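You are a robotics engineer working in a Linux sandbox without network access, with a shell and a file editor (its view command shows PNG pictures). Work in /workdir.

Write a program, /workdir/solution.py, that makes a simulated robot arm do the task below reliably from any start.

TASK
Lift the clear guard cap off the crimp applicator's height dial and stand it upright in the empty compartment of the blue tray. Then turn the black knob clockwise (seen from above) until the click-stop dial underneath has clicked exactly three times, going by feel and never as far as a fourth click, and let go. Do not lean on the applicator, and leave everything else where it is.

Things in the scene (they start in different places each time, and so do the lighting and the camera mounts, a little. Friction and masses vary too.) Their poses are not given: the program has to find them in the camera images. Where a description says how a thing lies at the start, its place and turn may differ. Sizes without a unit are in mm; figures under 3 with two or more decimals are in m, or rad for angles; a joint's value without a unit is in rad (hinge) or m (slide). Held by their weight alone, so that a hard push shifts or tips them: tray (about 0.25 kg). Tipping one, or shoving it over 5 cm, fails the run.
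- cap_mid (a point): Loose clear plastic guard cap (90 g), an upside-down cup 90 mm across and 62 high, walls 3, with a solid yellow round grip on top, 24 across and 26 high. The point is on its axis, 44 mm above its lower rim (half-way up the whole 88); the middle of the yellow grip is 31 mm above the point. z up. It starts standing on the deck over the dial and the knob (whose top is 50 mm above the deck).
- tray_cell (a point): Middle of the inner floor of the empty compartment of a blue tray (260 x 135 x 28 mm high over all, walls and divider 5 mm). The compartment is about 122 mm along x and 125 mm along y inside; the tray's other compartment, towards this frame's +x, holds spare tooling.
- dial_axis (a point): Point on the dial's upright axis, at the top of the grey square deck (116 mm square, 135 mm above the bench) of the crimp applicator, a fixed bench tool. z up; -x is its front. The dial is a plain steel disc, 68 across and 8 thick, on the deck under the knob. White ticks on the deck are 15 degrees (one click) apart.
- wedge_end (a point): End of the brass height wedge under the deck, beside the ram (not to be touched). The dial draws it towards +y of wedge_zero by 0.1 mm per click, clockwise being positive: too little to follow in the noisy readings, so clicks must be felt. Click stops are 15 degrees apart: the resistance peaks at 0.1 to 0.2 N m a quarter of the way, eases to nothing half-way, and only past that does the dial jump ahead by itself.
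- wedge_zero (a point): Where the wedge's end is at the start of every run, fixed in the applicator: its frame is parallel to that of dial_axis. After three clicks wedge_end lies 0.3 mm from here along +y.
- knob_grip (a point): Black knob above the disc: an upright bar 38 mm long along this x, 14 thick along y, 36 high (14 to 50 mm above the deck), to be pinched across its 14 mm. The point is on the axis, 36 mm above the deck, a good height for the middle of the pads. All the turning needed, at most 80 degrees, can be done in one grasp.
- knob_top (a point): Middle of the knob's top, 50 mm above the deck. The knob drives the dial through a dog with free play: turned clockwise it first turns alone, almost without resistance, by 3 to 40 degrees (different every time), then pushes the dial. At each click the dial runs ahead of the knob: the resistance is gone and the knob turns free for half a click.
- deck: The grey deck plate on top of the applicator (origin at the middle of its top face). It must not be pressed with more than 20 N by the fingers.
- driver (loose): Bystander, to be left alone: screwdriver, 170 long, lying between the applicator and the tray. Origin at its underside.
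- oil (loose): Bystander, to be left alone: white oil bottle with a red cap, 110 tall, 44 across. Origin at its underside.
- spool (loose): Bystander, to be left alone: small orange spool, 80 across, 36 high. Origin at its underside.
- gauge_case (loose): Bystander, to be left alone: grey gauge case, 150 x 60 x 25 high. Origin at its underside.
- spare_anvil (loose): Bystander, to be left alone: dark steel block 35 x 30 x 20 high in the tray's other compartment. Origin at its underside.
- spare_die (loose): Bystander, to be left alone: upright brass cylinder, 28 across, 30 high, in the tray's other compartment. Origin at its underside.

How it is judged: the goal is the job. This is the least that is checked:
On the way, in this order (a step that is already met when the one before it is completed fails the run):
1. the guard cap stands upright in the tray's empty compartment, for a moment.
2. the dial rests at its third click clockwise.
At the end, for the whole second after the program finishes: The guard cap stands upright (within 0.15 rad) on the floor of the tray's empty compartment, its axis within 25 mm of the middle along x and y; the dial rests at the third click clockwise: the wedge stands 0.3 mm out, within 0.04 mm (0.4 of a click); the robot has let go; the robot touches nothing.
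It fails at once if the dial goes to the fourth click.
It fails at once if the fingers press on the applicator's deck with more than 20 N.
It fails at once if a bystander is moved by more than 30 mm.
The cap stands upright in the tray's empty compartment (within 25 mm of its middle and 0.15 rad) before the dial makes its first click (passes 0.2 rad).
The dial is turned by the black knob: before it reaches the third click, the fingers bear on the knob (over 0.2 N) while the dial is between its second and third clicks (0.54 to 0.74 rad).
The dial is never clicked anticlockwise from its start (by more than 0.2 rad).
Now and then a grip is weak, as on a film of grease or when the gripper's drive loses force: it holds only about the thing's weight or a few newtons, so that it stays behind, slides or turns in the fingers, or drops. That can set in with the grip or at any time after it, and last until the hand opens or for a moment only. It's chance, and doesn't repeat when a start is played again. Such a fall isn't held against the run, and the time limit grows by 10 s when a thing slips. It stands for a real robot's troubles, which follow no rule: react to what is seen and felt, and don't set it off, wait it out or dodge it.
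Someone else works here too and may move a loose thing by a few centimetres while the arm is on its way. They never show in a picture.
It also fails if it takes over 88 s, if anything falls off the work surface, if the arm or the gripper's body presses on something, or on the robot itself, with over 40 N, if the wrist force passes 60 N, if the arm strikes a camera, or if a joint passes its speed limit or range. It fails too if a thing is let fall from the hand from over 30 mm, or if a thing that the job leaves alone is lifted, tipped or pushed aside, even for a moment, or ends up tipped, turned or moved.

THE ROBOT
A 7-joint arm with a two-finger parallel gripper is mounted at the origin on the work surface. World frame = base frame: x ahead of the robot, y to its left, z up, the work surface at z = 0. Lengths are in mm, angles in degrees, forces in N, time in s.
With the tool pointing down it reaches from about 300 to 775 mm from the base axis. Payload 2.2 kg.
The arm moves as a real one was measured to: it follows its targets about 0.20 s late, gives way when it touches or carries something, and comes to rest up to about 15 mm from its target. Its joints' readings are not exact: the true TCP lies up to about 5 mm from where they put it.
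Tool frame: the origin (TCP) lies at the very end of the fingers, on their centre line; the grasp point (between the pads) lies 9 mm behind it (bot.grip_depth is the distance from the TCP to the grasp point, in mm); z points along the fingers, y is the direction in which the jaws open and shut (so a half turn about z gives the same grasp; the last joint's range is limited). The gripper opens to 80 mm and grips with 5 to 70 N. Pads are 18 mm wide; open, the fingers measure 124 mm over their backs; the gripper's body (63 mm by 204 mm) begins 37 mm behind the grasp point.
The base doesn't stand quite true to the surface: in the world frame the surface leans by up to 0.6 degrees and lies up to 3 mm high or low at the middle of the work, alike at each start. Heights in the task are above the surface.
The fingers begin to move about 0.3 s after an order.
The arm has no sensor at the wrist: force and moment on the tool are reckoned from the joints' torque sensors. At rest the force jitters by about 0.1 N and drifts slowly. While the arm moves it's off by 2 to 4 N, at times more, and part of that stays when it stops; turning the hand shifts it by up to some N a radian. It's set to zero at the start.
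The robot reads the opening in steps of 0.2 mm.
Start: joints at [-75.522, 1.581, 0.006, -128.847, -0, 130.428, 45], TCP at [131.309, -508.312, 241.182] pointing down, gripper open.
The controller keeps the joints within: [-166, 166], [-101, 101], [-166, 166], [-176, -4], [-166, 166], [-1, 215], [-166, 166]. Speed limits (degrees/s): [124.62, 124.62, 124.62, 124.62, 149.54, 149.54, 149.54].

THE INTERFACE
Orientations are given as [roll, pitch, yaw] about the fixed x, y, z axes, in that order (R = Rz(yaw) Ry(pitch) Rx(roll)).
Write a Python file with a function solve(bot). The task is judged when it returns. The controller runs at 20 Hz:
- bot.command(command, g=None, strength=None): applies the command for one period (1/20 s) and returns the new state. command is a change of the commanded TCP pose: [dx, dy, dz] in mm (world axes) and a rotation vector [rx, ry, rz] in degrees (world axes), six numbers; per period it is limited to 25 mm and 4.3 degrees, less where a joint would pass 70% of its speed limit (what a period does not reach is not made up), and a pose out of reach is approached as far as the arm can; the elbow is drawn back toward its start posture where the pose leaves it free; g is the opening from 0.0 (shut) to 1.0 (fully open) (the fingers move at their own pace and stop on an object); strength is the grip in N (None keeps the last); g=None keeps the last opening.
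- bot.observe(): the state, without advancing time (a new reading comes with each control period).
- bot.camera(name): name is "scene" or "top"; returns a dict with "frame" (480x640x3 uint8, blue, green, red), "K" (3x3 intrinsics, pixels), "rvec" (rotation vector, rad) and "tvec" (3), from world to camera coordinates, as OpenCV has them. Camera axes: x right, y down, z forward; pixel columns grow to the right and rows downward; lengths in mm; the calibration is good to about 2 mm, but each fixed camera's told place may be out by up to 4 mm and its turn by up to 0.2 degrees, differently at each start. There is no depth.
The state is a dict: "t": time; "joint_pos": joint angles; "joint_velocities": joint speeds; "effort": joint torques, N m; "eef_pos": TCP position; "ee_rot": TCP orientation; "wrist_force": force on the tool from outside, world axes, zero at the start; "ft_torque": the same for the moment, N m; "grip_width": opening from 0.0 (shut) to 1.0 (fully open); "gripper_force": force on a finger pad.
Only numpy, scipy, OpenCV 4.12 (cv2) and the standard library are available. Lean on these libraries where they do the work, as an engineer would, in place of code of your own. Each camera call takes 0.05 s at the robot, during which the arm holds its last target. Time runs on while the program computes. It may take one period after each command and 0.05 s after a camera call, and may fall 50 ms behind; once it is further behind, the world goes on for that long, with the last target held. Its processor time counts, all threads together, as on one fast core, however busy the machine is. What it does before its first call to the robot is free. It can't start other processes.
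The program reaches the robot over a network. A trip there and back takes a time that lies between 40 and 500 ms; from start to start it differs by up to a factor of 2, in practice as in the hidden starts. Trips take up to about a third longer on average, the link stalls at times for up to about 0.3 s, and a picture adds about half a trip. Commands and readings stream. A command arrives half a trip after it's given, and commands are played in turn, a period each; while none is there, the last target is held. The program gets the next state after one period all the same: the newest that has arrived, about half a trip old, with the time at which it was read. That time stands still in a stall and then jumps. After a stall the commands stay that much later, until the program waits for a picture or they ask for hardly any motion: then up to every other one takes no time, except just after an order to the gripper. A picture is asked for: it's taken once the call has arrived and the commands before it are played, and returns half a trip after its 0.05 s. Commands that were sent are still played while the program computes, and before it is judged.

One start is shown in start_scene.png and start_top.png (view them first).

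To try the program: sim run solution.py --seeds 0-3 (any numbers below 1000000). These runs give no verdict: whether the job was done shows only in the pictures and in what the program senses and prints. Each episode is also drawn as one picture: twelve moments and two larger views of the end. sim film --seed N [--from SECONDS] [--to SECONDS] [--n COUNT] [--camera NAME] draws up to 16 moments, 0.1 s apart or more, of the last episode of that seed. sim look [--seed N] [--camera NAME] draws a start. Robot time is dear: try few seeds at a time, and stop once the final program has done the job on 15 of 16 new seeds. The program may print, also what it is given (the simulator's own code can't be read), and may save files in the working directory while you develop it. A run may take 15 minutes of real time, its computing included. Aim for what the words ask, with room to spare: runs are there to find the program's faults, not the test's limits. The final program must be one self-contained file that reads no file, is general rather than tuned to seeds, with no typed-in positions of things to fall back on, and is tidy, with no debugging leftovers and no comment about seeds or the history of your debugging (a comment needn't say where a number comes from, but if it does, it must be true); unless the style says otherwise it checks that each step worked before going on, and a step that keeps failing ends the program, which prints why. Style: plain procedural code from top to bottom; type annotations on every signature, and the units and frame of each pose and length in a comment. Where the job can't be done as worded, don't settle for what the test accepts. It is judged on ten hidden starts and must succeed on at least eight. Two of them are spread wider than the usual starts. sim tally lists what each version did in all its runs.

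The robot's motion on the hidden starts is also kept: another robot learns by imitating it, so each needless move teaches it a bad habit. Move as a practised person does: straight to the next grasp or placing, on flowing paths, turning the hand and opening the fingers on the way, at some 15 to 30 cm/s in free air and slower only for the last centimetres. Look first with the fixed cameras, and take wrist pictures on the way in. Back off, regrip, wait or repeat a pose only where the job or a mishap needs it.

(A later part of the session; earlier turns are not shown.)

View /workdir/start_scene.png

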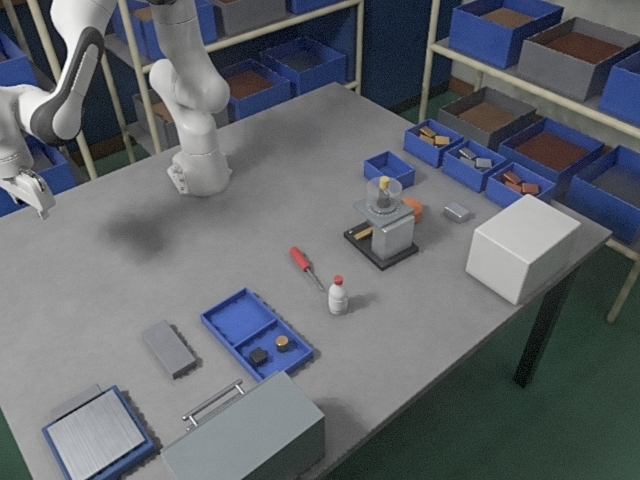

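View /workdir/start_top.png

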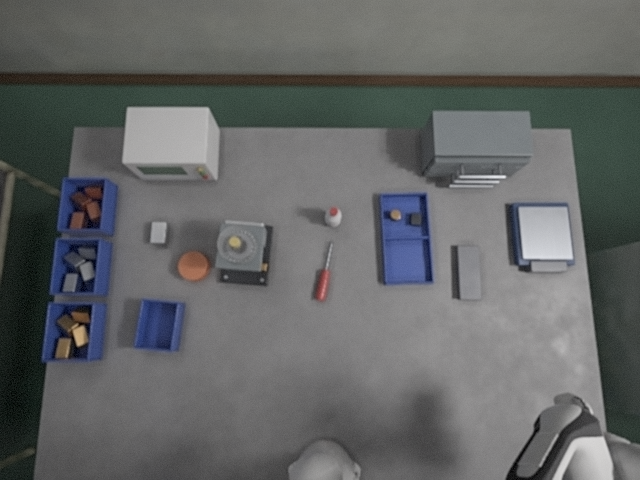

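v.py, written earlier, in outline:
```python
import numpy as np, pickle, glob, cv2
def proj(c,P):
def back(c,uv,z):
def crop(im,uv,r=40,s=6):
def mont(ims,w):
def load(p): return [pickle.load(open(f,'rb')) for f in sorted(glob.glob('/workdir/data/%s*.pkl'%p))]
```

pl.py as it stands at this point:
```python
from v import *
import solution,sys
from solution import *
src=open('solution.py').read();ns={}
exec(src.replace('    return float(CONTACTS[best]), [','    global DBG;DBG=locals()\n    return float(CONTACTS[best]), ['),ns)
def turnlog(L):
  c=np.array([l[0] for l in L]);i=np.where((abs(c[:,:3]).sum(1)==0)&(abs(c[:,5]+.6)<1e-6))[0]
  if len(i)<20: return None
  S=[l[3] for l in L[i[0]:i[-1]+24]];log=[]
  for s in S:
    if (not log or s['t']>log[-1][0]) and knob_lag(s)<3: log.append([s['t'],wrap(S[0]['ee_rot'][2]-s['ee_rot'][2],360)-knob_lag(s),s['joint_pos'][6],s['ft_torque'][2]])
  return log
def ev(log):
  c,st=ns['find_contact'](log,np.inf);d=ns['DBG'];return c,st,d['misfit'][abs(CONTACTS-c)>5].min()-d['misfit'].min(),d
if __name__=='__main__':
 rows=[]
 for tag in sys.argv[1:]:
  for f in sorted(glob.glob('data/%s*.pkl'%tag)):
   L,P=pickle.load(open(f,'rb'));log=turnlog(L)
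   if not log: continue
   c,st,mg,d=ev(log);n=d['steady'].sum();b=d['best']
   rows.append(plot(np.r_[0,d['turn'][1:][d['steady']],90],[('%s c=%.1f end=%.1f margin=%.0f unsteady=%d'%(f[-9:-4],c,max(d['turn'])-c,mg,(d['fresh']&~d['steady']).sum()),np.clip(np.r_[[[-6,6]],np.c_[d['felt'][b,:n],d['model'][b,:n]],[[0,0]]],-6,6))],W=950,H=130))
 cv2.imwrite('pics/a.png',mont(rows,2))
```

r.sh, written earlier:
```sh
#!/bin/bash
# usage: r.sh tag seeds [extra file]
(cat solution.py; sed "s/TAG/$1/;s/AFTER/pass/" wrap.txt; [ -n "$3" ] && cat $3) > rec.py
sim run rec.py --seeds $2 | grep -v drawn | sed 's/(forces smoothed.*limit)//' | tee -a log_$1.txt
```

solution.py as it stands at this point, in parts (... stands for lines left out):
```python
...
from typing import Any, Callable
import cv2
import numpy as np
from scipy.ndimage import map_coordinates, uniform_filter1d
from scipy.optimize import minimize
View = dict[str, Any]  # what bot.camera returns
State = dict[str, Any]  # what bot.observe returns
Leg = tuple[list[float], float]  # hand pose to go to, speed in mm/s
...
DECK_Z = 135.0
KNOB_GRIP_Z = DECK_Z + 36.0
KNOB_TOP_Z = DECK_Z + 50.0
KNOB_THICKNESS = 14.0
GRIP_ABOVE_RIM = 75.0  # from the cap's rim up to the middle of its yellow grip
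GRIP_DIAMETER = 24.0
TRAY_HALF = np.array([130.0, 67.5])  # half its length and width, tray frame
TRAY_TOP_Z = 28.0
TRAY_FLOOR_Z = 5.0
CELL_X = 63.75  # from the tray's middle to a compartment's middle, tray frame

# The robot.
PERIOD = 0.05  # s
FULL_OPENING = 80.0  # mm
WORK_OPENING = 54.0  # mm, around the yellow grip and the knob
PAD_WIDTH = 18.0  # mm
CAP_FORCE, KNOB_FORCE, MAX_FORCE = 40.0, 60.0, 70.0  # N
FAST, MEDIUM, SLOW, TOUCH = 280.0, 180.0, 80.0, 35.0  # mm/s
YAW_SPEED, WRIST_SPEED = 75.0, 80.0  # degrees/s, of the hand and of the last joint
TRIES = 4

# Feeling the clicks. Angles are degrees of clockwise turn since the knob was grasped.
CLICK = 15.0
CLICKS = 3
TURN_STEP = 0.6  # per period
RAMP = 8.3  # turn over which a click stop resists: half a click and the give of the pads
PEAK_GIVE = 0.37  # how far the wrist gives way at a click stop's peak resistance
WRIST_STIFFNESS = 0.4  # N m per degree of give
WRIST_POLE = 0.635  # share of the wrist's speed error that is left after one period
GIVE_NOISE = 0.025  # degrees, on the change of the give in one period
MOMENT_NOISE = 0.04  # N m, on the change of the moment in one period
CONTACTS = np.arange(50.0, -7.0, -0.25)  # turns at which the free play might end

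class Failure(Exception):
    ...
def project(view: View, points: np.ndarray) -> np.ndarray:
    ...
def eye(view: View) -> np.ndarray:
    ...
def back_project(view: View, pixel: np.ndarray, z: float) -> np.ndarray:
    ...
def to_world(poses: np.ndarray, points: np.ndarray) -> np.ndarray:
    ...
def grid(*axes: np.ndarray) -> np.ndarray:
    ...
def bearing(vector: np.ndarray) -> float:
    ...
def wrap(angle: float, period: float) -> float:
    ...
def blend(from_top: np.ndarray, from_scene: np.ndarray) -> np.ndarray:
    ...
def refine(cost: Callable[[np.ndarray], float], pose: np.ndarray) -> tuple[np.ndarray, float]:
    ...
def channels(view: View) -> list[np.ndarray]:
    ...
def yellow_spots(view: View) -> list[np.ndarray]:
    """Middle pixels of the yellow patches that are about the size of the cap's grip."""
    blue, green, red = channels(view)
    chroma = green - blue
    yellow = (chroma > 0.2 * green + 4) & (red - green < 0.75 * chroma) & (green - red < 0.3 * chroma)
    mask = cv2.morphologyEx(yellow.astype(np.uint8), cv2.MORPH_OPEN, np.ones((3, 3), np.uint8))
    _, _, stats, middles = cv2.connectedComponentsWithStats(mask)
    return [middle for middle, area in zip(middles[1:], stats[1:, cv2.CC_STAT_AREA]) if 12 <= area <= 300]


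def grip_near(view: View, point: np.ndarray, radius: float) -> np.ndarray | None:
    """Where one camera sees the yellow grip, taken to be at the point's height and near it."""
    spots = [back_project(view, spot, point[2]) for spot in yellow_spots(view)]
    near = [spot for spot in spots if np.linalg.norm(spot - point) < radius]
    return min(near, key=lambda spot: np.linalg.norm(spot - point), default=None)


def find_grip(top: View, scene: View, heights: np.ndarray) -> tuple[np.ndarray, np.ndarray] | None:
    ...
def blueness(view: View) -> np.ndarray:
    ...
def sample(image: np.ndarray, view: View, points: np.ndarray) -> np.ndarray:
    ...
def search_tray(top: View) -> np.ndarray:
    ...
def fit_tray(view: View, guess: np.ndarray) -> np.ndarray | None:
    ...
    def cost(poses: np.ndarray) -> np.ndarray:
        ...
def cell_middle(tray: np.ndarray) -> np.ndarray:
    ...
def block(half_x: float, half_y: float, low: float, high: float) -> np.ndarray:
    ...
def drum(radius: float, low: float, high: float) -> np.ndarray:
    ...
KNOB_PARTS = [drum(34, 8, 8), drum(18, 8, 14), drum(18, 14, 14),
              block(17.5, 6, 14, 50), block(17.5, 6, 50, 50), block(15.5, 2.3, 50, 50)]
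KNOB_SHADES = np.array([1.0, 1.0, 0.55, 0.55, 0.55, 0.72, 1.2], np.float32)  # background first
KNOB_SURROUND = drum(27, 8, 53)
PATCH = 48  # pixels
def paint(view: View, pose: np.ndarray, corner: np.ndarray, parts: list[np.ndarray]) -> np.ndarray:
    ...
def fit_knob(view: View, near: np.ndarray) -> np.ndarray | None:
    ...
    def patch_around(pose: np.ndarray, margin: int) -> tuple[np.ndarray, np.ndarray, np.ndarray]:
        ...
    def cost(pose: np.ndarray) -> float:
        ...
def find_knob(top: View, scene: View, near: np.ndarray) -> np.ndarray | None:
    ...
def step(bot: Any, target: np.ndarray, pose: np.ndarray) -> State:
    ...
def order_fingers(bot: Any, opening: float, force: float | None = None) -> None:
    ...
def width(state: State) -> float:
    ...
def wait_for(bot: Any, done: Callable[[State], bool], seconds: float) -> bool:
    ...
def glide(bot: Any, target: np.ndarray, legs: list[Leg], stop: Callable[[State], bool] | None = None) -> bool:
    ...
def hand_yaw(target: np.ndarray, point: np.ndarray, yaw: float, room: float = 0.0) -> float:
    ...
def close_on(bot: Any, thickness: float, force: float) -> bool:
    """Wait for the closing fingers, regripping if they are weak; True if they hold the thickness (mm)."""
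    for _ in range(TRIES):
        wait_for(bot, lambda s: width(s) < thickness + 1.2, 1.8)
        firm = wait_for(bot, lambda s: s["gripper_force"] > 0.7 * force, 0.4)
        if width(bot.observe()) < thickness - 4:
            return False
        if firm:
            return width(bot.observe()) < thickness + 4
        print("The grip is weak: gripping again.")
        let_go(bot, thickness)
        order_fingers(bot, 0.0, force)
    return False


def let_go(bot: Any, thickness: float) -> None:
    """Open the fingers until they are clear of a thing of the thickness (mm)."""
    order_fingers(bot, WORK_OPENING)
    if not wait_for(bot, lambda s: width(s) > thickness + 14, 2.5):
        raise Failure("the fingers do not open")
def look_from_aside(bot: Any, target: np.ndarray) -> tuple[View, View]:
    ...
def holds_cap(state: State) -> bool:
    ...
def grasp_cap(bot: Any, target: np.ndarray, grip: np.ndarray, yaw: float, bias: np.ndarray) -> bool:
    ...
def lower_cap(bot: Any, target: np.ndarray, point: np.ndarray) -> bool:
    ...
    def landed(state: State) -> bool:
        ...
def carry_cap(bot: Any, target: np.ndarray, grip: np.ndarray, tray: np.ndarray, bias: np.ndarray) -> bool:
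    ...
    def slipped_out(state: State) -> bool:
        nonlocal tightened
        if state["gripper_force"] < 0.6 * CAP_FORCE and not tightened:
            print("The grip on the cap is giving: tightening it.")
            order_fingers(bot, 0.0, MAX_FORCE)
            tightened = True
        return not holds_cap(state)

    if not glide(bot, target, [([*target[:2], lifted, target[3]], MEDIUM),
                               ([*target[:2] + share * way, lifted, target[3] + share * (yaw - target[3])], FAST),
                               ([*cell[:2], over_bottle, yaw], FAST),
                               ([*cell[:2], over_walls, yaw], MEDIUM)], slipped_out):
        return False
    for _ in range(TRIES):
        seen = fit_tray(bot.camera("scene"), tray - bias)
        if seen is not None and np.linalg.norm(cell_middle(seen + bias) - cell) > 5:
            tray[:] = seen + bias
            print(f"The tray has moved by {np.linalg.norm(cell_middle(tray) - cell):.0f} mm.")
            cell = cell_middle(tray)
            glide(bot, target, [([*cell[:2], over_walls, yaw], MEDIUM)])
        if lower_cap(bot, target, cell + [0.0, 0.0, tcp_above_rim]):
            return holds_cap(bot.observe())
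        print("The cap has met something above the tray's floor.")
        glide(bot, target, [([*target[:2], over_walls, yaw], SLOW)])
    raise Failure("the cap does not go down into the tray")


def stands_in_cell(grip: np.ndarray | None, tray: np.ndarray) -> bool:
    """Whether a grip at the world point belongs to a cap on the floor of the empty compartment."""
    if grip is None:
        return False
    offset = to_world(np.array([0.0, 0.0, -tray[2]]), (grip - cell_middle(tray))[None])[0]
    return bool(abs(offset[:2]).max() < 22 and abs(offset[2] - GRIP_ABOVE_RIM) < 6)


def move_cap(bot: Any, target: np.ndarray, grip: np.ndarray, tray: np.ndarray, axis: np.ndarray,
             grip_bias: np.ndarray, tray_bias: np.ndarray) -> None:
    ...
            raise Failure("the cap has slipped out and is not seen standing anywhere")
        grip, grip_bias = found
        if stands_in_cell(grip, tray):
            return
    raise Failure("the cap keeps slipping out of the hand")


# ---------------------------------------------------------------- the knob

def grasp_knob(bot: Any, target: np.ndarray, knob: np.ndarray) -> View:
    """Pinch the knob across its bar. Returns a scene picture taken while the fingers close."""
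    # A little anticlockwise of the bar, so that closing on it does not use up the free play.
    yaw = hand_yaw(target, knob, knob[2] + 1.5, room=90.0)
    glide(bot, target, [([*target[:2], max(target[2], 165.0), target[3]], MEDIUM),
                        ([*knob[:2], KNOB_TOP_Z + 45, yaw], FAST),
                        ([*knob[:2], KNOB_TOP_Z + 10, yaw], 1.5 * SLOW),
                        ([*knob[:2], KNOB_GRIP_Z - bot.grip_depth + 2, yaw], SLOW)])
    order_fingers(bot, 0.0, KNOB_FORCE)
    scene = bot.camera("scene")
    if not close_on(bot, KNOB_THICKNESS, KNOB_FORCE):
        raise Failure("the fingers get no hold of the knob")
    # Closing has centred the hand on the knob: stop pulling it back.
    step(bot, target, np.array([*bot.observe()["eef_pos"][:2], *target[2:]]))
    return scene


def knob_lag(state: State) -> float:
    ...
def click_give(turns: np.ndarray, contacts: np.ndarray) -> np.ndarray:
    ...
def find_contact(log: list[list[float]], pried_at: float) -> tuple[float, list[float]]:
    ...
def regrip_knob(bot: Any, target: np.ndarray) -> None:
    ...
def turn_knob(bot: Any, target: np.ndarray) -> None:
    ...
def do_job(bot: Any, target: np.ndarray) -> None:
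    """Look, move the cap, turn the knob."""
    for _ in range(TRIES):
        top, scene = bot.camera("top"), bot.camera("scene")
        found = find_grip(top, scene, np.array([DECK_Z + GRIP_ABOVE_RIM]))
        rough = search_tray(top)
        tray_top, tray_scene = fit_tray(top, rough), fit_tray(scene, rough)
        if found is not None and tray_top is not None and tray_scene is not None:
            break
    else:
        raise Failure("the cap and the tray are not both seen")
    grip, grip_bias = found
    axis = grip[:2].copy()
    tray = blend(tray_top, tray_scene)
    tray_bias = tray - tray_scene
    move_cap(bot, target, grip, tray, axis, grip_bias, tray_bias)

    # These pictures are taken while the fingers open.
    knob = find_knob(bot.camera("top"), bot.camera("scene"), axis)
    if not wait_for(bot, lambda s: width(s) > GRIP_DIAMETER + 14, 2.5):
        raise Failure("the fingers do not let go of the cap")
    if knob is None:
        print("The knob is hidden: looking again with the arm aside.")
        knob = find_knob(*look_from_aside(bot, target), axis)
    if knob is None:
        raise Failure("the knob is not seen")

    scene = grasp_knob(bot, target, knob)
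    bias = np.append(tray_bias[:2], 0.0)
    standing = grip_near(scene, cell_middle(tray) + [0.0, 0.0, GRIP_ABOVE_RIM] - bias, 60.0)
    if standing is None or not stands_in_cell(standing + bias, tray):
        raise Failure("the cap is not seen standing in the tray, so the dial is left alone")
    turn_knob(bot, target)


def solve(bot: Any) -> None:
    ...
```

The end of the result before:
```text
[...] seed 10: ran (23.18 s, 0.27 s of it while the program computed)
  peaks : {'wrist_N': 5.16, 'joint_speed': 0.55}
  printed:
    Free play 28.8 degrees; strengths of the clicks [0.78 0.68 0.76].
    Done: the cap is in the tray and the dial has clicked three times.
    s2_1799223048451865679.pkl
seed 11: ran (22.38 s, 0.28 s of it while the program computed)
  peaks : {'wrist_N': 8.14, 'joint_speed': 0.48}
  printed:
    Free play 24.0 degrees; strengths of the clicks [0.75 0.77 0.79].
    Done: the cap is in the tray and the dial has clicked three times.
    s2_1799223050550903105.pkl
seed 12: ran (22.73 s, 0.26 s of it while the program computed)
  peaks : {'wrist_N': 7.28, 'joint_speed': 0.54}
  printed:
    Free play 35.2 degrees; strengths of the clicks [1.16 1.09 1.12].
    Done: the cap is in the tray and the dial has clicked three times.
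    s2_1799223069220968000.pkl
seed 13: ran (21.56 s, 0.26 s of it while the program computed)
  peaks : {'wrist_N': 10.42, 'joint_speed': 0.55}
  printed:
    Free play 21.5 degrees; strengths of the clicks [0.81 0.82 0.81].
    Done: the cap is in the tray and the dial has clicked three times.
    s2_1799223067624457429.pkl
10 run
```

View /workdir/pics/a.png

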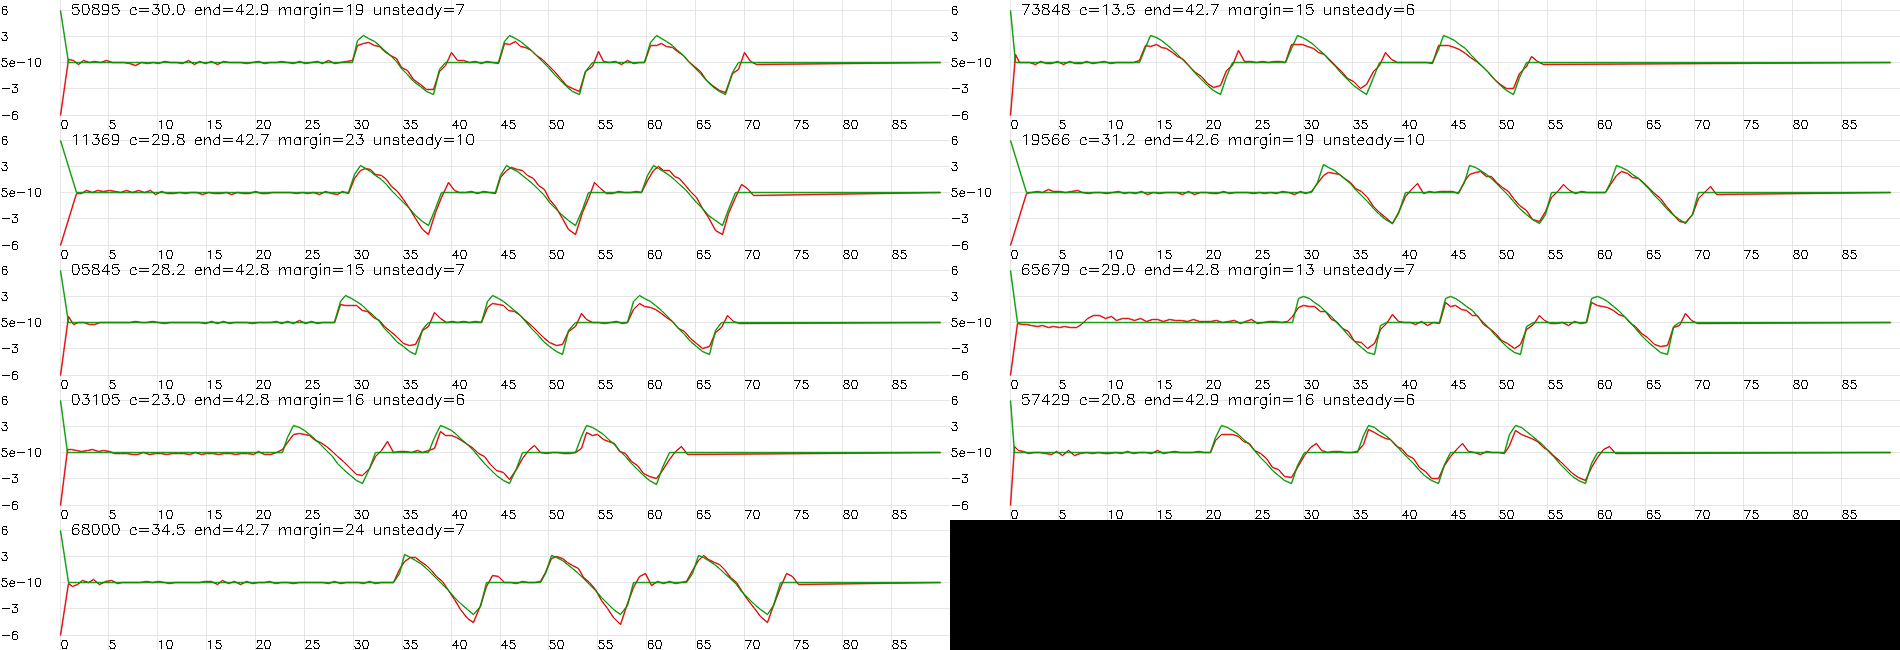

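```bash
cd /workdir; cat > t13.py <<'E'
from v import *
from solution import *
np.set_printoptions(suppress=True,linewidth=200)
A=[]
for f in sorted(glob.glob('data/s[12]*.pkl')):
  L,P=pickle.load(open(f,'rb'));t,s=P[0][2],P[1][2];r=search_tray(t);a,b=fit_tray(t,r),fit_tray(s,r);tr=blend(a,b);bias=np.append((tr-b)[:2],0)
  v=P[-1][2];p=cell_middle(tr)+[0,0,75];g=grip_near(v,p-bias,60)
  S=[l[3] for l in L];i=P[3][1];j=P[4][1]
  print(f[-9:-4],None if g is None else (g+bias-p).round(1),'zgrasp',[x['eef_pos'][2].round(1) for x in S if x['gripper_force']>5][0],'zput',P[4][3]['eef_pos'][2].round(1),'dF',(np.array([x['wrist_force'][2] for x in S[j-4:j]+[P[4][3]]])-S[i]['wrist_force'][2]).round(1),'trip',round(P[1][3]['t']-P[0][3]['t'],2), 'stalls',int((np.diff([x['t'] for x in S])==0).sum()))
  A.append(crop(v['frame'],proj(v,p)[0],40,4))
  if f[-9:-4] in('50895','73848'):
    w=np.array([[x['t'],width(x),x['gripper_force'],*x['eef_pos']] for x in S[:j]]);k=np.where((w[:,2]<24)&(np.maximum.accumulate(w[:,2])>30))[0][0];print(w[k-2:k+40:3].round(1))
cv2.imwrite('pics/a.png',mont(A,5))
E
python3 t13.py
```

View /workdir/pics/a.png

```text
20210 [-7.5 -0.6  0. ] zgrasp 207.0 zput 77.0 dF [0.8 0.8 2.6 1.9 2.7] trip 0.12 stalls 0
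12865 [-5.5  5.4  0. ] zgrasp 205.7 zput 76.0 dF [1.6 0.2 5.1 1.1 2.3] trip 0.12 stalls 0
33042 [-7.6  5.1  0. ] zgrasp 206.7 zput 77.2 dF [0.3 2.8 1.9 0.5 1. ] trip 0.12 stalls 0
03213 [-3.2  2.6  0. ] zgrasp 205.9 zput 77.9 dF [-1.5  2.9  1.   1.9  1.4] trip 0.14 stalls 0
28350 None zgrasp 203.9 zput 76.5 dF [-0.1  0.2  8.2  2.4  3.3] trip 0.11 stalls 0
50895 [-4.4  2.7  0. ] zgrasp 206.1 zput 80.1 dF [4.3 4.5 5.1 5.1 5.9] trip 0.12 stalls 0
[[  6.2  23.   40.  592.7 -37.6 257.7]
 [  6.4  23.6   8.9 591.2   4.6 252.2]
 [  6.5  22.5  70.  588.1  44.4 248.8]
 [  6.7  22.5  70.  585.7  75.3 246.2]
 [  6.8  22.5  70.  582.4 111.4 239.7]
 [  7.   22.5  70.  579.5 152.4 232.5]
 [  7.1  22.5  70.  578.4 192.  225.8]
 [  7.3  22.5  70.  578.3 220.9 214.5]
 [  7.4  22.5  70.  579.4 231.6 194.4]
 [  7.6  22.5  70.  582.8 230.1 169. ]
 [  7.7  22.5  70.  585.4 227.8 143.7]
 [  8.   22.5  70.  585.8 227.9 116.9]
 [  8.2  22.5  70.  586.7 228.8 116.8]
 [  8.3  22.5  70.  588.2 228.5 117.3]]
73848 [-8.4  3.2  0. ] zgrasp 207.5 zput 84.3 dF [-0.1 -0.1  9.3  5.   5.2] trip 0.12 stalls 0
[[  6.2  23.   39.9 542.8   7.1 274.3]
 [  6.4  23.6   8.6 544.3  33.2 262.2]
 [  6.5  22.3  70.  545.7  58.1 248.4]
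 [  6.7  22.3  70.  546.5  78.  236.7]
 [  6.8  22.3  70.  547.2  97.8 223.1]
 [  7.   22.3  70.  548.9 109.9 204.6]
 [  7.1  22.3  70.  550.6 110.8 180.3]
 [  7.3  22.3  70.  551.4 108.2 154.3]
 [  7.4  22.3  70.  551.6 107.2 132.4]
 [  7.7  22.3  70.  551.6 108.  118.6]
 [  7.8  22.3  70.  552.  108.1 118.6]
 [  8.   22.3  70.  552.5 107.8 117.8]
 [  8.1  22.3  70.  552.9 107.8 112. ]
 [  8.3  22.3  70.  552.6 107.9 101.1]]
11369 [-8.5  8.9  0. ] zgrasp 204.3 zput 76.6 dF [-0.7 -0.5  7.8  0.8  1.7] trip 0.12 stalls 0
19566 [-4.6  1.6  0. ] zgrasp 203.8 zput 75.8 dF [ 0.7 -0.1  8.7  1.4  1.7] trip 0.12 stalls 0
05845 [-2.9  0.6  0. ] zgrasp 205.4 zput 76.0 dF [0.4 2.7 1.6 1.3 1.9] trip 0.12 stalls 0
65679 [-3.8  3.9  0. ] zgrasp 207.2 zput 78.8 dF [3.6 3.3 2.5 2.3 2.8] trip 0.11 stalls 0
03105 [-9.7  7.4  0. ] zgrasp 208.1 zput 78.7 dF [0.8 1.2 5.9 5.  4.6] trip 0.12 stalls 0
57429 [-5.2  1.   0. ] zgrasp 208.0 zput 78.1 dF [1.1 1.  3.7 2.2 2.3] trip 0.13 stalls 0
68000 [-2.5  0.1  0. ] zgrasp 208.5 zput 78.2 dF [-0.2  0.5  2.9  2.6  1.8] trip 0.14 stalls 0
```

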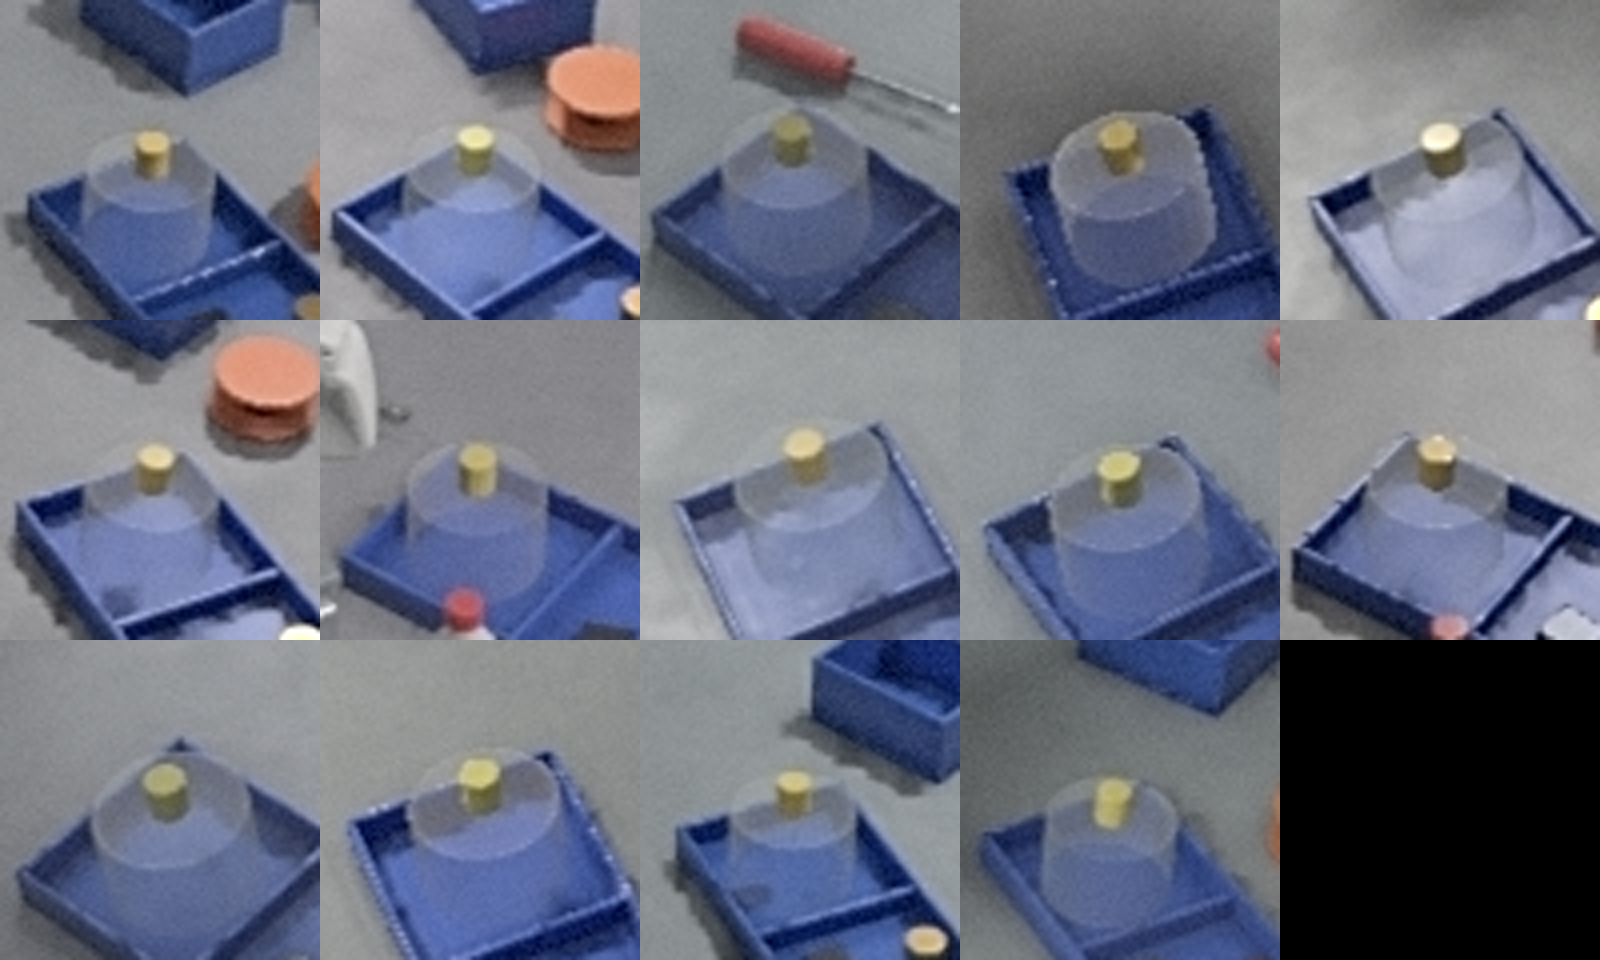

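```bash
cd /workdir; cat > t14.py <<'E'
from v import *
from solution import *
np.set_printoptions(suppress=True,linewidth=250)
f=glob.glob('data/s2*28350.pkl')[0];L,P=pickle.load(open(f,'rb'));t,s=P[0][2],P[1][2];r=search_tray(t);b=fit_tray(s,r);v=P[-1][2];u=project(v,cell_middle(b)+[0,0,75]).round().astype(int)
B,G,R=channels(v);sl=np.s_[u[1]-11:u[1]+7,u[0]-8:u[0]+9]
for x in (G,G-B,R-G): print(x[sl].round().astype(int))
E
python3 t14.py
```

```text
[[167 167 164 163 162 162 159 158 157 156 157 158 156 155 155 156 159]
 [168 168 166 163 162 162 161 160 160 162 162 161 158 156 157 157 159]
 [169 170 170 167 164 163 166 171 176 178 177 172 165 158 157 153 147]
 [168 169 169 166 167 175 189 202 210 212 209 201 186 168 155 143 129]
 [168 169 168 167 177 198 216 226 229 228 226 221 208 179 144 123 114]
 [168 167 166 169 192 221 234 236 235 232 231 230 220 185 137 113 111]
 [166 165 164 171 201 233 244 243 240 238 236 234 218 175 125 109 110]
 [165 165 165 171 198 233 249 251 248 246 241 228 197 145 107 106 110]
 [166 168 166 163 176 207 232 241 240 235 222 194 151 108  95 105 112]
 [164 161 151 138 134 148 171 186 187 178 158 132 104  85  89 105 117]
 [151 138 127 116 107  99 104 114 116 110  98  90  83  80  89 109 125]
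 [127 119 114 110 103  89  80  79  81  81  80  81  83  83  91 113 132]
 [114 113 112 110 106  94  81  75  76  79  82  85  86  85  93 115 135]
 [110 111 111 110 109 100  85  78  77  80  83  87  87  88 101 124 142]
 [111 110 110 113 116 112  96  82  77  79  82  87  91 100 122 143 151]
 [112 112 114 120 129 131 117  97  84  82  89 100 112 133 153 161 159]
 [113 116 122 131 140 142 137 126 110 106 119 140 156 170 175 173 169]
 [119 123 129 138 143 144 145 143 137 140 153 172 183 186 184 180 178]]
[[  1   2   1   3   3   4   4   5   6   5   6   5   4   3   0  -2  -2]
 [  1   2   2   2   4   6   7   9  10  11  10   9   7   3   0  -3  -4]
 [  2   2   3   5   7   9  11  14  16  16  16  14  11   6   1  -3  -7]
 [  1   2   4   6  10  14  17  20  22  23  23  20  16   9   2  -3  -7]
 [  2   3   6   9  12  17  21  25  27  28  28  25  21  14   6  -2  -6]
 [  2   3   6  10  15  20  25  28  30  31  31  29  24  16   8   0  -6]
 [  1   2   6  10  16  21  26  29  30  32  32  31  26  18  10   2  -5]
 [ -1   0   4   8  14  20  24  27  29  31  32  30  27  20  11   3  -3]
 [ -3  -2   0   5  12  17  21  23  26  29  31  30  27  19  11   3  -3]
 [ -6  -6  -4   2   8  15  20  23  26  28  30  29  25  19  11   3  -2]
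 [-10  -9  -6  -3   4  11  18  22  26  28  28  28  24  19  11   4  -3]
 [-12 -11  -9  -5   1   8  14  19  23  25  27  26  23  18  10   3  -3]
 [-12 -11  -9  -6  -2   4  11  16  21  24  25  24  21  15   9   2  -5]
 [-12 -11 -10  -8  -4   2   7  13  17  20  21  21  17  12   6  -1  -7]
 [-11 -11 -10  -8  -5  -1   3   8  12  15  15  14  11   6   1  -5 -10]
 [-10  -9  -9  -9  -7  -4  -1   2   6   7   8   7   3   0  -6 -10 -13]
 [ -9  -9  -9  -9  -8  -7  -5  -3  -1  -1   0  -2  -4  -7 -11 -14 -16]
 [ -8  -9 -10  -9 -10 -10  -9  -8  -7  -7  -8  -9 -11 -13 -15 -17 -19]]
[[ 0 -1 -1 -1 -1 -1  0  0  0  1  0  0  0 -1 -1 -1 -2]
 [-1 -1 -1  0  0  0  1  1  2  1  2  2  1  1  0 -1 -2]
 [-1 -1 -1 -1  0  2  3  2  3  4  4  4  2  2  0 -1 -2]
 [ 0  0  0  1  1  3  4  5  6  6  6  5  4  3  1 -1 -2]
 [ 0 -1  0  1  3  5  7  7  8  8  8  8  6  4  2  0 -2]
 [-1  0  0  2  4  6  7  8  9 10 10  9  7  6  2  0 -1]
 [-1 -1  0  2  4  6  6  7  9  9 10  9  9  7  3  1  0]
 [-2 -1  0  2  4  5  3  3  5  6  9  9  8  6  4  1 -1]
 [-2 -2  0  2  3  5  3  1  3  5  8  9  8  6  4  1  0]
 [-3 -2 -1  0  2  4  4  6  7  8  9  9  8  6  4  2 -1]
 [-3 -2 -2  0  1  3  4  7  8  8  9  8  7  6  4  1  0]
 [-2 -3 -2 -1  0  2  4  6  7  8  8  8  6  5  4  1 -1]
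 [-3 -3 -3 -2  0  2  3  5  7  7  7  7  6  5  3  0 -1]
 [-3 -3 -2 -1 -1  0  2  4  5  6  7  6  6  4  2  0 -1]
 [-3 -3 -2 -2 -2  0  2  3  5  5  6  5  4  3  0 -1 -2]
 [-3 -3 -2 -2 -2 -1  1  2  2  4  3  3  2  1  0 -2 -3]
 [-2 -2 -2 -2 -3 -2 -1  0  1  1  1  1  0 -1 -2 -3 -3]
 [-3 -3 -2 -3 -2 -2 -2 -2 -1 -1 -1 -1 -1 -2 -3 -3 -4]]
```

```bash
cd /workdir; python3 - <<'E'
s=open('solution.py').read()
a=s.index('    chroma = green - blue');b=s.index('def grip_near')
s=s[:a]+'''    chroma = green - blue  # unlike saturation, this outlasts glare on the grip's top
    off_hue = np.maximum(red - green - 0.6 * chroma, 0) + np.maximum(green - red - 0.2 * chroma, 0)
    yellowness = chroma - 2 * off_hue
    peak = cv2.dilate(yellowness, np.ones((15, 15), np.uint8))
    mask = (yellowness > 0.55 * peak) & (peak > 20)
    _, _, stats, middles = cv2.connectedComponentsWithStats(mask.astype(np.uint8))
    return [middle for middle, area in zip(middles[1:], stats[1:, cv2.CC_STAT_AREA]) if 25 <= area <= 300]


'''+s[b:]
open('solution.py','w').write(s)
E
cat > t15.py <<'E'
from v import *
from solution import *
import time
V=[(d['top'][0],d['scene'][0],None) for d in D]+[(P[0][2],P[1][2],P) for L,P in load('s')]
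for t,s,P in V:
  t0=time.process_time();a,b=yellow_spots(t),yellow_spots(s);g,bi=find_grip(t,s,np.array([210.]));dt=time.process_time()-t0
  pr=sorted(np.linalg.norm(back_project(t,p,210)-back_project(s,q,210)) for p in a for q in b)
  ch=[int((lambda c:(c[1]-c[0]))(channels(v))[tuple(project(v,g).round().astype(int)[::-1])]) for v in (t,s)]
  o=[len(a),len(b),np.round(pr[:2]),g.round(),bi.round(1),ch,round(dt,2)]
  if P:
    h=grip_near(P[2][2],g-bi,60);r=search_tray(t);a,b=fit_tray(t,r),fit_tray(s,r);tr=blend(a,b);bias=np.append((tr-b)[:2],0);p=cell_middle(tr)+[0,0,75];e=grip_near(P[-1][2],p-bias,60)
    o+=[None if h is None else (h+bi-g)[:2].round(1),None if e is None else (e+bias-p)[:2].round(1),(fit_tray(P[3][2],b)-b).round(1)]
  print(*o)
E
python3 t15.py
```

```text
4 7 [  6. 171.] [ 613. -173.  210.] [-1.   3.2  0. ] [61, 48] 0.12
7 4 [21. 85.] [522. 211. 210.] [11.  -5.9  0. ] [41, 35] 0.07
5 5 [ 13. 147.] [577. 148. 210.] [ 6.9 -3.5  0. ] [43, 52] 0.09
4 6 [  7. 159.] [ 554. -124.  210.] [ 2.5 -3.1  0. ] [48, 52] 0.1
5 5 [ 14. 100.] [656. 126. 210.] [ 6. -6. -0.] [48, 44] 0.08
6 7 [  6. 103.] [ 577. -264.  210.] [ 3.5 -1.2  0. ] [49, 57] 0.12
5 6 [  8. 106.] [638. 266. 210.] [ 2.5 -4.1  0. ] [50, 47] 0.1
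5 5 [  6. 104.] [591. 338. 210.] [-2.3  2.9  0. ] [54, 62] 0.08
5 4 [17. 94.] [ 640. -268.  210.] [ 9.4 -3.7  0. ] [39, 38] 0.06
2 6 [  9. 155.] [532. -88. 210.] [ 2.5 -4.5  0. ] [50, 54] 0.08
5 5 [ 6. 89.] [515. 170. 210.] [ 1.  -3.7  0. ] [53, 40] 0.07
4 3 [  5. 175.] [472. 187. 210.] [2.8 0.5 0. ] [59, 57] 0.05
4 5 [  6. 159.] [ 554. -124.  210.] [ 2.5 -3.   0. ] [48, 52] 0.07 [0.3 0. ] [-9.1  2.1] [ 0.2 -0.  -0.1]
5 11 [  5. 103.] [ 613. -173.  210.] [-0.9  3.1  0. ] [61, 48] 0.09 [ 0.4 -0.1] [-10.6  10.6] [ 0.2 -0.2  0. ]
7 4 [21. 85.] [522. 212. 210.] [11.4 -5.6  0. ] [40, 34] 0.04 [ 3.7 -2.8] [-10.1   6.1] [ 0.2 -0.2 -0.2]
5 5 [ 13. 147.] [577. 149. 210.] [ 6.9 -3.8  0. ] [43, 50] 0.05 [ 0.3 -0.6] [-5.5  3.7] [0.5 0.3 0.3]
5 6 [  7. 105.] [638. 266. 210.] [ 2.5 -3.7  0. ] [49, 48] 0.05 [-1.2  1.6] [-7.4  7. ] [-1.8  0.   0.1]
5 6 [  7. 103.] [ 577. -264.  210.] [ 3.7 -1.2  0. ] [48, 57] 0.05 [ 2.5 -1.7] [-8.9  8. ] [ 0.1 -0.   0.1]
3 7 [  8. 156.] [532. -89. 210.] [ 2.6 -4.2 -0. ] [50, 55] 0.07 [0.3 0.1] [-9.3  4.9] [ 0.7  0.  -0.3]
5 5 [ 14. 100.] [656. 126. 210.] [ 6.  -5.8 -0. ] [49, 45] 0.05 [ 2.  -1.3] [-13.7  11.1] [-0.7  0.1 -0.1]
5 4 [  6. 104.] [591. 338. 210.] [-2.5  2.7  0. ] [54, 62] 0.04 [ 0.6 -0.6] [-8.   3.7] [-0.3  0.1  0.2]
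6 4 [17. 94.] [ 640. -268.  210.] [ 9.3 -3.7  0. ] [39, 39] 0.05 [ 0.1 -0. ] [-9.5  8.1] [-0.1 -0.4 -0.1]
4 5 [  7. 173.] [515. 170. 210.] [ 1.2 -3.8  0. ] [53, 40] 0.05 [ 1.5 -1.3] [-6.8  5.1] [-0.2  0.6 -0.3]
4 3 [  5. 175.] [471. 187. 210.] [2.9 0.4 0. ] [59, 57] 0.04 [-0.4  0.1] [-12.5   8.9] [ 0.5 -0.2  0.2]
5 4 [ 10. 157.] [ 499. -111.  210.] [ 5.8 -2.2  0. ] [44, 52] 0.05 [ 5.6 -3.7] [-8.   3.8] [ 0.6 -0.4 -0.1]
4 7 [  4. 158.] [ 460. -146.  210.] [-2.   1.5  0. ] [55, 62] 0.06 [-0.1 -0. ] [-2.6 -0.3] [ 0.1 -0.3  0.1]
```

```bash
cd /workdir; cat > t16.py <<'E'
from v import *
import solution as S
from solution import *
V=[(d['top'][0],d['scene'][0],None) for d in D]+[(P[0][2],P[1][2],P) for L,P in load('s')]
T=[]
for t,s,P in V: r=search_tray(t);T.append((fit_tray(t,r),fit_tray(s,r)))
for pw,fr in [(0,.55),(0,.4),(0,.3),(.5,.55),(.5,.4),(.75,.5),(1,.5),(1,.4)]:
  def ys(view):
    blue,green,red=channels(view);chroma=green-blue
    off=np.maximum(red-green-.6*chroma,0)+np.maximum(green-red-.2*chroma,0)
    y=(chroma-2*off)/((cv2.GaussianBlur(green,(0,0),1.5)+20)/170)**pw
    peak=cv2.dilate(y,np.ones((15,15),np.uint8));m=(y>fr*peak)&(peak>20)
    _,_,st,mi=cv2.connectedComponentsWithStats(m.astype(np.uint8));return [a for a,b in zip(mi[1:],st[1:,4]) if 25<=b<=400]
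  S.yellow_spots=ys;A=[];B=[];C=[];n=0
  for (t,s,P),(a,b) in zip(V,T):
    g,bi=find_grip(t,s,np.array([210.]));tr=blend(a,b);bias=np.append((tr-b)[:2],0);A.append((bi-bias)[:2]/.6);n+=len(ys(s))
    if P:
      B.append((grip_near(P[2][2],g-bi,60)+bi-g)[:2]);p=cell_middle(tr)+[0,0,75];C.append((grip_near(P[-1][2],p-bias,60)+bias-p)[:2])
  print(pw,fr,n/len(V),*[(np.mean(x,0).round(1).tolist(),np.std(x,0).round(1).tolist(),np.linalg.norm(x,axis=1).max().round(1).item()) for x in (A,B,C)])
E
python3 t16.py
```

```text
0 0.55 5.730769230769231 ([4.6, -2.3], [1.9, 2.8], 10.2) ([1.1, -0.7], [1.8, 1.3], 6.7) ([-8.7, 5.9], [2.7, 3.1], 17.6)
0 0.4 5.423076923076923 ([3.1, -1.0], [1.7, 2.5], 7.8) ([0.8, -0.4], [1.0, 0.8], 3.4) ([-8.2, 5.5], [2.5, 3.2], 16.7)
0 0.3 5.346153846153846 ([2.4, -0.4], [1.7, 2.6], 6.6) ([0.6, -0.4], [0.8, 0.7], 2.9) ([-8.1, 5.4], [2.4, 3.0], 16.6)
0.5 0.55 8.576923076923077 ([2.7, -0.9], [1.8, 2.6], 7.5) ([0.5, -0.2], [1.0, 0.7], 3.5) ([-7.4, 5.0], [2.4, 2.9], 15.7)
0.5 0.4 8.461538461538462 ([2.2, -0.7], [1.6, 2.5], 6.5) ([0.4, -0.3], [0.8, 0.6], 2.5) ([-7.5, 5.0], [2.3, 2.9], 15.9)
0.75 0.5 11.307692307692308 ([2.2, -0.5], [1.7, 2.6], 6.4) ([0.5, -0.2], [0.7, 0.7], 2.3) ([-7.0, 4.6], [2.4, 3.0], 15.6)
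1 0.5 12.192307692307692 ([1.7, -0.3], [2.0, 2.5], 5.9) ([0.5, -0.1], [0.7, 0.6], 2.2) ([-6.4, 4.2], [2.4, 2.8], 14.2)
1 0.4 11.615384615384615 ([1.6, -0.4], [1.7, 2.5], 6.1) ([0.5, -0.4], [0.8, 0.7], 2.4) ([-6.9, 4.6], [2.4, 3.0], 15.9)
```

```bash
cd /workdir; python3 - <<'E'
s=open('solution.py').read()
def rep(a,b):
    global s
    assert s.count(a)==1,a
    s=s.replace(a,b)
rep('''    chroma = green - blue  # unlike saturation, this outlasts glare on the grip's top
''','''    chroma = green - blue  # unlike saturation, this outlasts glare on the grip's top
    chroma -= np.median(chroma[160:400:4, 160:480:4])  # the light's own tint, on the grey bench
''')
rep('0.55 * peak','0.36 * peak')
rep('25 <= area <= 300','30 <= area <= 400')
rep('PEAK_GIVE = 0.37','PEAK_GIVE = 0.33')
rep('= 40.0, 60.0, 70.0','= 30.0, 60.0, 70.0')
rep('''def grip_near(''','''def grip_near(''')
a=s.index('def stands_in_cell');b=s.index('# ---------------------------------------------------------------- the knob')
s=s[:a]+'''def stands_in_cell(grip: np.ndarray, tray: np.ndarray) -> bool:
    """Whether a grip at the world point belongs to a cap on the floor of the empty compartment."""
    offset = to_world(np.array([0.0, 0.0, -tray[2]]), (grip - cell_middle(tray))[None])[0]
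    return bool(abs(offset[:2]).max() < 22 and abs(offset[2] - GRIP_ABOVE_RIM) < 6)


def shows_cap_in_cell(view: View, tray: np.ndarray) -> bool:
    """Whether one picture shows the grip where it belongs, measured from the tray in that picture."""
    seen_tray = fit_tray(view, tray)
    if seen_tray is None:
        return False
    grip = grip_near(view, cell_middle(seen_tray) + [0.0, 0.0, GRIP_ABOVE_RIM], 40.0)
    return grip is not None and stands_in_cell(grip, seen_tray)


def find_lost_cap(bot: Any, target: np.ndarray, tray: np.ndarray) -> tuple[np.ndarray, np.ndarray]:
    """Look for the cap with the arm aside, as find_grip does; the tray's flat pose is updated too."""
    top, scene = look_from_aside(bot, target)
    tray_top, tray_scene = fit_tray(top, tray), fit_tray(scene, tray)
    if tray_top is not None and tray_scene is not None:
        tray[:] = blend(tray_top, tray_scene)
    # It may stand on the bench, in the tray, astride the tray's wall, or on the deck.
    found = find_grip(top, scene, GRIP_ABOVE_RIM + np.array([0.0, TRAY_FLOOR_Z, 15.0, DECK_Z]))
    if found is None:
        raise Failure("the cap is not seen standing anywhere")
    return found


def move_cap(bot: Any, target: np.ndarray, grip: np.ndarray, tray: np.ndarray, axis: np.ndarray,
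             grip_bias: np.ndarray, tray_bias: np.ndarray) -> None:
    """Get the cap into the tray, taking it up again wherever it slips out. `axis` is the dial's xy."""
    for _ in range(TRIES):
        beside = np.linalg.norm(grip[:2] - axis) > 60
        # Next to the applicator, the gripper's long body must not point at it.
        yaw = hand_yaw(target, grip, bearing(axis - grip[:2]) if beside else bearing(grip))
        placed = grasp_cap(bot, target, grip, yaw, grip_bias) and carry_cap(bot, target, grip, tray, tray_bias)
        order_fingers(bot, WORK_OPENING)
        if placed:
            return
        print("The cap is not in the hand: looking for it.")
        if np.linalg.norm(target[:2] - grip[:2]) < 100:
            glide(bot, target, [([*grip[:2], max(target[2], grip[2] + 45), yaw], MEDIUM)])
            if grip_near(bot.camera("scene"), grip - grip_bias, 12.0) is not None:
                continue
        grip, grip_bias = find_lost_cap(bot, target, tray)
        if stands_in_cell(grip, tray):
            return
    raise Failure("the cap keeps slipping out of the hand")


'''+s[b:]
rep('''def grasp_knob(''','''def see_knob(bot: Any, target: np.ndarray, axis: np.ndarray) -> np.ndarray:
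    """Flat pose of the knob near the dial's xy, seen while the fingers let go of the cap."""
    knob = find_knob(bot.camera("top"), bot.camera("scene"), axis)
    if not wait_for(bot, lambda s: width(s) > GRIP_DIAMETER + 14, 2.5):
        raise Failure("the fingers do not let go of the cap")
    if knob is None:
        print("The knob is hidden: looking again with the arm aside.")
        knob = find_knob(*look_from_aside(bot, target), axis)
    if knob is None:
        raise Failure("the knob is not seen")
    return knob


def grasp_knob(''')
a=s.index('    move_cap(bot, target, grip, tray, axis, grip_bias, tray_bias)\n\n');b=s.index('def solve')
s=s[:a]+'''    for _ in range(TRIES):
        move_cap(bot, target, grip, tray, axis, grip_bias, tray_bias)
        knob = see_knob(bot, target, axis)
        scene = grasp_knob(bot, target, knob)
        if shows_cap_in_cell(scene, tray) or shows_cap_in_cell(bot.camera("top"), tray):
            break
        print("The cap is not seen in its place: looking again before turning the dial.")
        let_go(bot, KNOB_THICKNESS)
        grip, grip_bias = find_lost_cap(bot, target, tray)
        if stands_in_cell(grip, tray):
            grasp_knob(bot, target, knob)
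            break
    else:
        raise Failure("the cap does not stay in the tray")
    turn_knob(bot, target)


'''+s[b:]
open('solution.py','w').write(s)
E
python3 t15.py | awk '{print}' | cut -c1-150 | tail -14
sed -i 's/        AFTER/        r.camera("top"); r.camera("scene")/' wrap.txt
cat > inj_drop.txt <<'E'
_cmd=_Rec.command
def _c(s,c,g=None,strength=None):
    st=s.b.observe()
    if not hasattr(s,'ph'): s.ph=0
    if s.ph==0 and st['gripper_force']>20: s.ph=1;s.p0=st['eef_pos'].copy();s.D=[10,60,130,220][int(abs(s.p0[0]))%4];print('inject drop after',s.D)
    if s.ph==1 and np.linalg.norm(st['eef_pos']-s.p0)>s.D: s.ph=2;s.n=0;g=.36
    elif s.ph==2:
        s.n+=1;g=None
        if s.n==5: s.ph=3;g=0.0
    return _cmd(s,c,g,strength)
_Rec.command=_c
E
cat > inj_knob.txt <<'E'
_cmd=_Rec.command
def _c(s,c,g=None,strength=None):
    if not hasattr(s,'n'): s.n=0
    if abs(c[5]+.6)<1e-6 and c[0]==0:
        s.n+=1
        if s.n==1: s.k=[2,25,50,70][int(s.b.observe()['eef_pos'][0])%4];print('inject weak at',s.k*.6)
        if s.n==s.k: strength=5
    return _cmd(s,c,g,strength)
_Rec.command=_c
E
./r.sh k1 6,7,9 inj_knob.txt; ./r.sh d1 0-3 inj_drop.txt; python3 pl.py k1
```

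```text
6 6 [ 4. 25.] [ 555. -124.  210.] [ 1.6 -1.9  0. ] [49, 52] 0.08 [0.1 0.1] [-9.1  1.3] [ 0.2 -0.  -0.1]
5 7 [  6. 104.] [ 614. -173.  210.] [-1.4  3.5 -0. ] [61, 48] 0.07 [0.1 0.1] [-9.6  9.3] [ 0.2 -0.2  0. ]
6 5 [18. 85.] [523. 211. 210.] [ 9.9 -4.5  0. ] [48, 31] 0.05 [ 2.3 -2.1] [-8.9  5.4] [ 0.2 -0.2 -0.2]
4 5 [ 11. 148.] [577. 148. 210.] [ 5.9 -2.9 -0. ] [47, 49] 0.05 [ 0.9 -1.2] [-4.9  3.4] [0.5 0.3 0.3]
5 5 [  4. 105.] [639. 264. 210.] [ 1.1 -2.2  0. ] [49, 48] 0.05 [0.  0.5] [-8.1  6.7] [-1.8  0.   0.1]
5 8 [  3. 105.] [ 578. -265.  210.] [ 1.8 -0.2  0. ] [48, 52] 0.08 [ 1.  -0.4] [-8.6  7.2] [ 0.1 -0.   0.1]
3 5 [  7. 156.] [532. -89. 210.] [ 2.2 -3.7  0. ] [50, 55] 0.05 [0.5 0.1] [-8.6  4.5] [ 0.7  0.  -0.3]
6 6 [ 10. 100.] [656. 125. 210.] [ 4.4 -4.4  0. ] [49, 45] 0.06 [ 1.7 -0.8] [-12.3  10.4] [-0.7  0.1 -0.1]
5 6 [ 8. 57.] [591. 338. 210.] [-3.5  3.6  0. ] [53, 60] 0.06 [ 0.4 -0.1] [-6.9  2.6] [-0.3  0.1  0.2]
5 5 [13. 98.] [ 641. -269.  210.] [ 7.1 -2.5  0. ] [44, 39] 0.05 [ 0.2 -0.1] [-8.   6.9] [-0.1 -0.4 -0.1]
5 5 [ 5. 88.] [516. 170. 210.] [ 0.8 -3.1  0. ] [53, 39] 0.05 [ 1.2 -1.1] [-4.9  4.5] [-0.2  0.6 -0.3]
4 3 [  4. 176.] [472. 187. 210.] [2.6 0.6 0. ] [59, 57] 0.04 [ 0.  -0.1] [-12.    8.2] [ 0.5 -0.2  0.2]
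5 4 [  6. 157.] [ 500. -112.  210.] [ 3.7 -1.1  0. ] [44, 47] 0.05 [ 2.5 -1.8] [-8.3  4. ] [ 0.6 -0.4 -0.1]
4 7 [  5. 159.] [ 460. -146.  210.] [-2.7  1.7  0. ] [55, 62] 0.06 [-0.2  0.1] [-3.6 -0. ] [ 0.1 -0.3  0.1]
seed 6: ran (26.43 s, 0.26 s of it while the program computed)
  peaks : {'wrist_N': 5.99, 'joint_speed': 0.42}
  printed:
    inject weak at 30.0
    The knob is prying the fingers apart: gripping again.
    Free play 20.5 degrees; strengths of the clicks [0.48 0.95 1.12].
    Done: the cap is in the tray and the dial has clicked three times.
    k1_1799223241940029970.pkl
seed 7: ran (26.95 s, 0.24 s of it while the program computed)
  peaks : {'wrist_N': 7.73, 'joint_speed': 0.54}
  printed:
    The grip on the cap is giving: tightening it.
    inject weak at 30.0
    The knob is prying the fingers apart: gripping again.
    Free play 33.0 degrees; strengths of the clicks [1.   0.9  0.79].
    Done: the cap is in the tray and the dial has clicked three times.
    k1_1799223245095249575.pkl
seed 9: ran (22.51 s, 0.36 s of it while the program computed)
  peaks : {'wrist_N': 6.84, 'joint_speed': 0.54}
  printed:
    inject weak at 30.0
    Free play 29.2 degrees; strengths of the clicks [0.85 0.84 0.78].
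    Done: the cap is in the tray and the dial has clicked three times.
    k1_1799223242408788801.pkl
3 run
seed 0: ran (25.66 s, 0.24 s of it while the program computed)
  peaks : {'wrist_N': 11.52, 'joint_speed': 0.52}
  printed:
    inject drop after 60
    The grip on the cap is giving: tightening it.
    The cap is not in the hand: looking for it.
    The cap is not in the hand: looking for it.
    The cap has moved by 6 mm.
    The cap is not in the hand: looking for it.
    The cap is not in the hand: looking for it.
    Giving up: the cap keeps slipping out of the hand.
    d1_1799223294584785252.pkl
seed 1: ran (31.48 s, 0.36 s of it while the program computed)
  peaks : {'wrist_N': 2.81, 'joint_speed': 0.49}
  printed:
    inject drop after 130
    The grip on the cap is giving: tightening it.
    The cap is not in the hand: looking for it.
    The cap is not in the hand: looking for it.
    The cap is not in the hand: looking for it.
    The cap is not in the hand: looking for it.
    Giving up: the cap keeps slipping out of the hand.
    d1_1799223291771915106.pkl
seed 2: ran (29.89 s, 0.24 s of it while the program computed)
  peaks : {'wrist_N': 8.79, 'joint_speed': 0.61}
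  printed:
    inject drop after 220
    The grip on the cap is giving: tightening it.
    The cap is not in the hand: looking for it.
    The cap is not in the hand: looking for it.
    The cap is not in the hand: looking for it.
    The cap is not in the hand: looking for it.
    Giving up: the cap keeps slipping out of the hand.
    d1_1799223296318570425.pkl
seed 3: ran (29.43 s, 0.34 s of it while the program computed)
  peaks : {'wrist_N': 6.81, 'joint_speed': 0.35}
  printed:
    inject drop after 10
    The grip on the cap is giving: tightening it.
    The cap is not in the hand: looking for it.
    Free play 31.0 degrees; strengths of the clicks [1.13 1.15 1.17].
    Done: the cap is in the tray and the dial has clicked three times.
    d1_1799223289400616791.pkl
4 run
```

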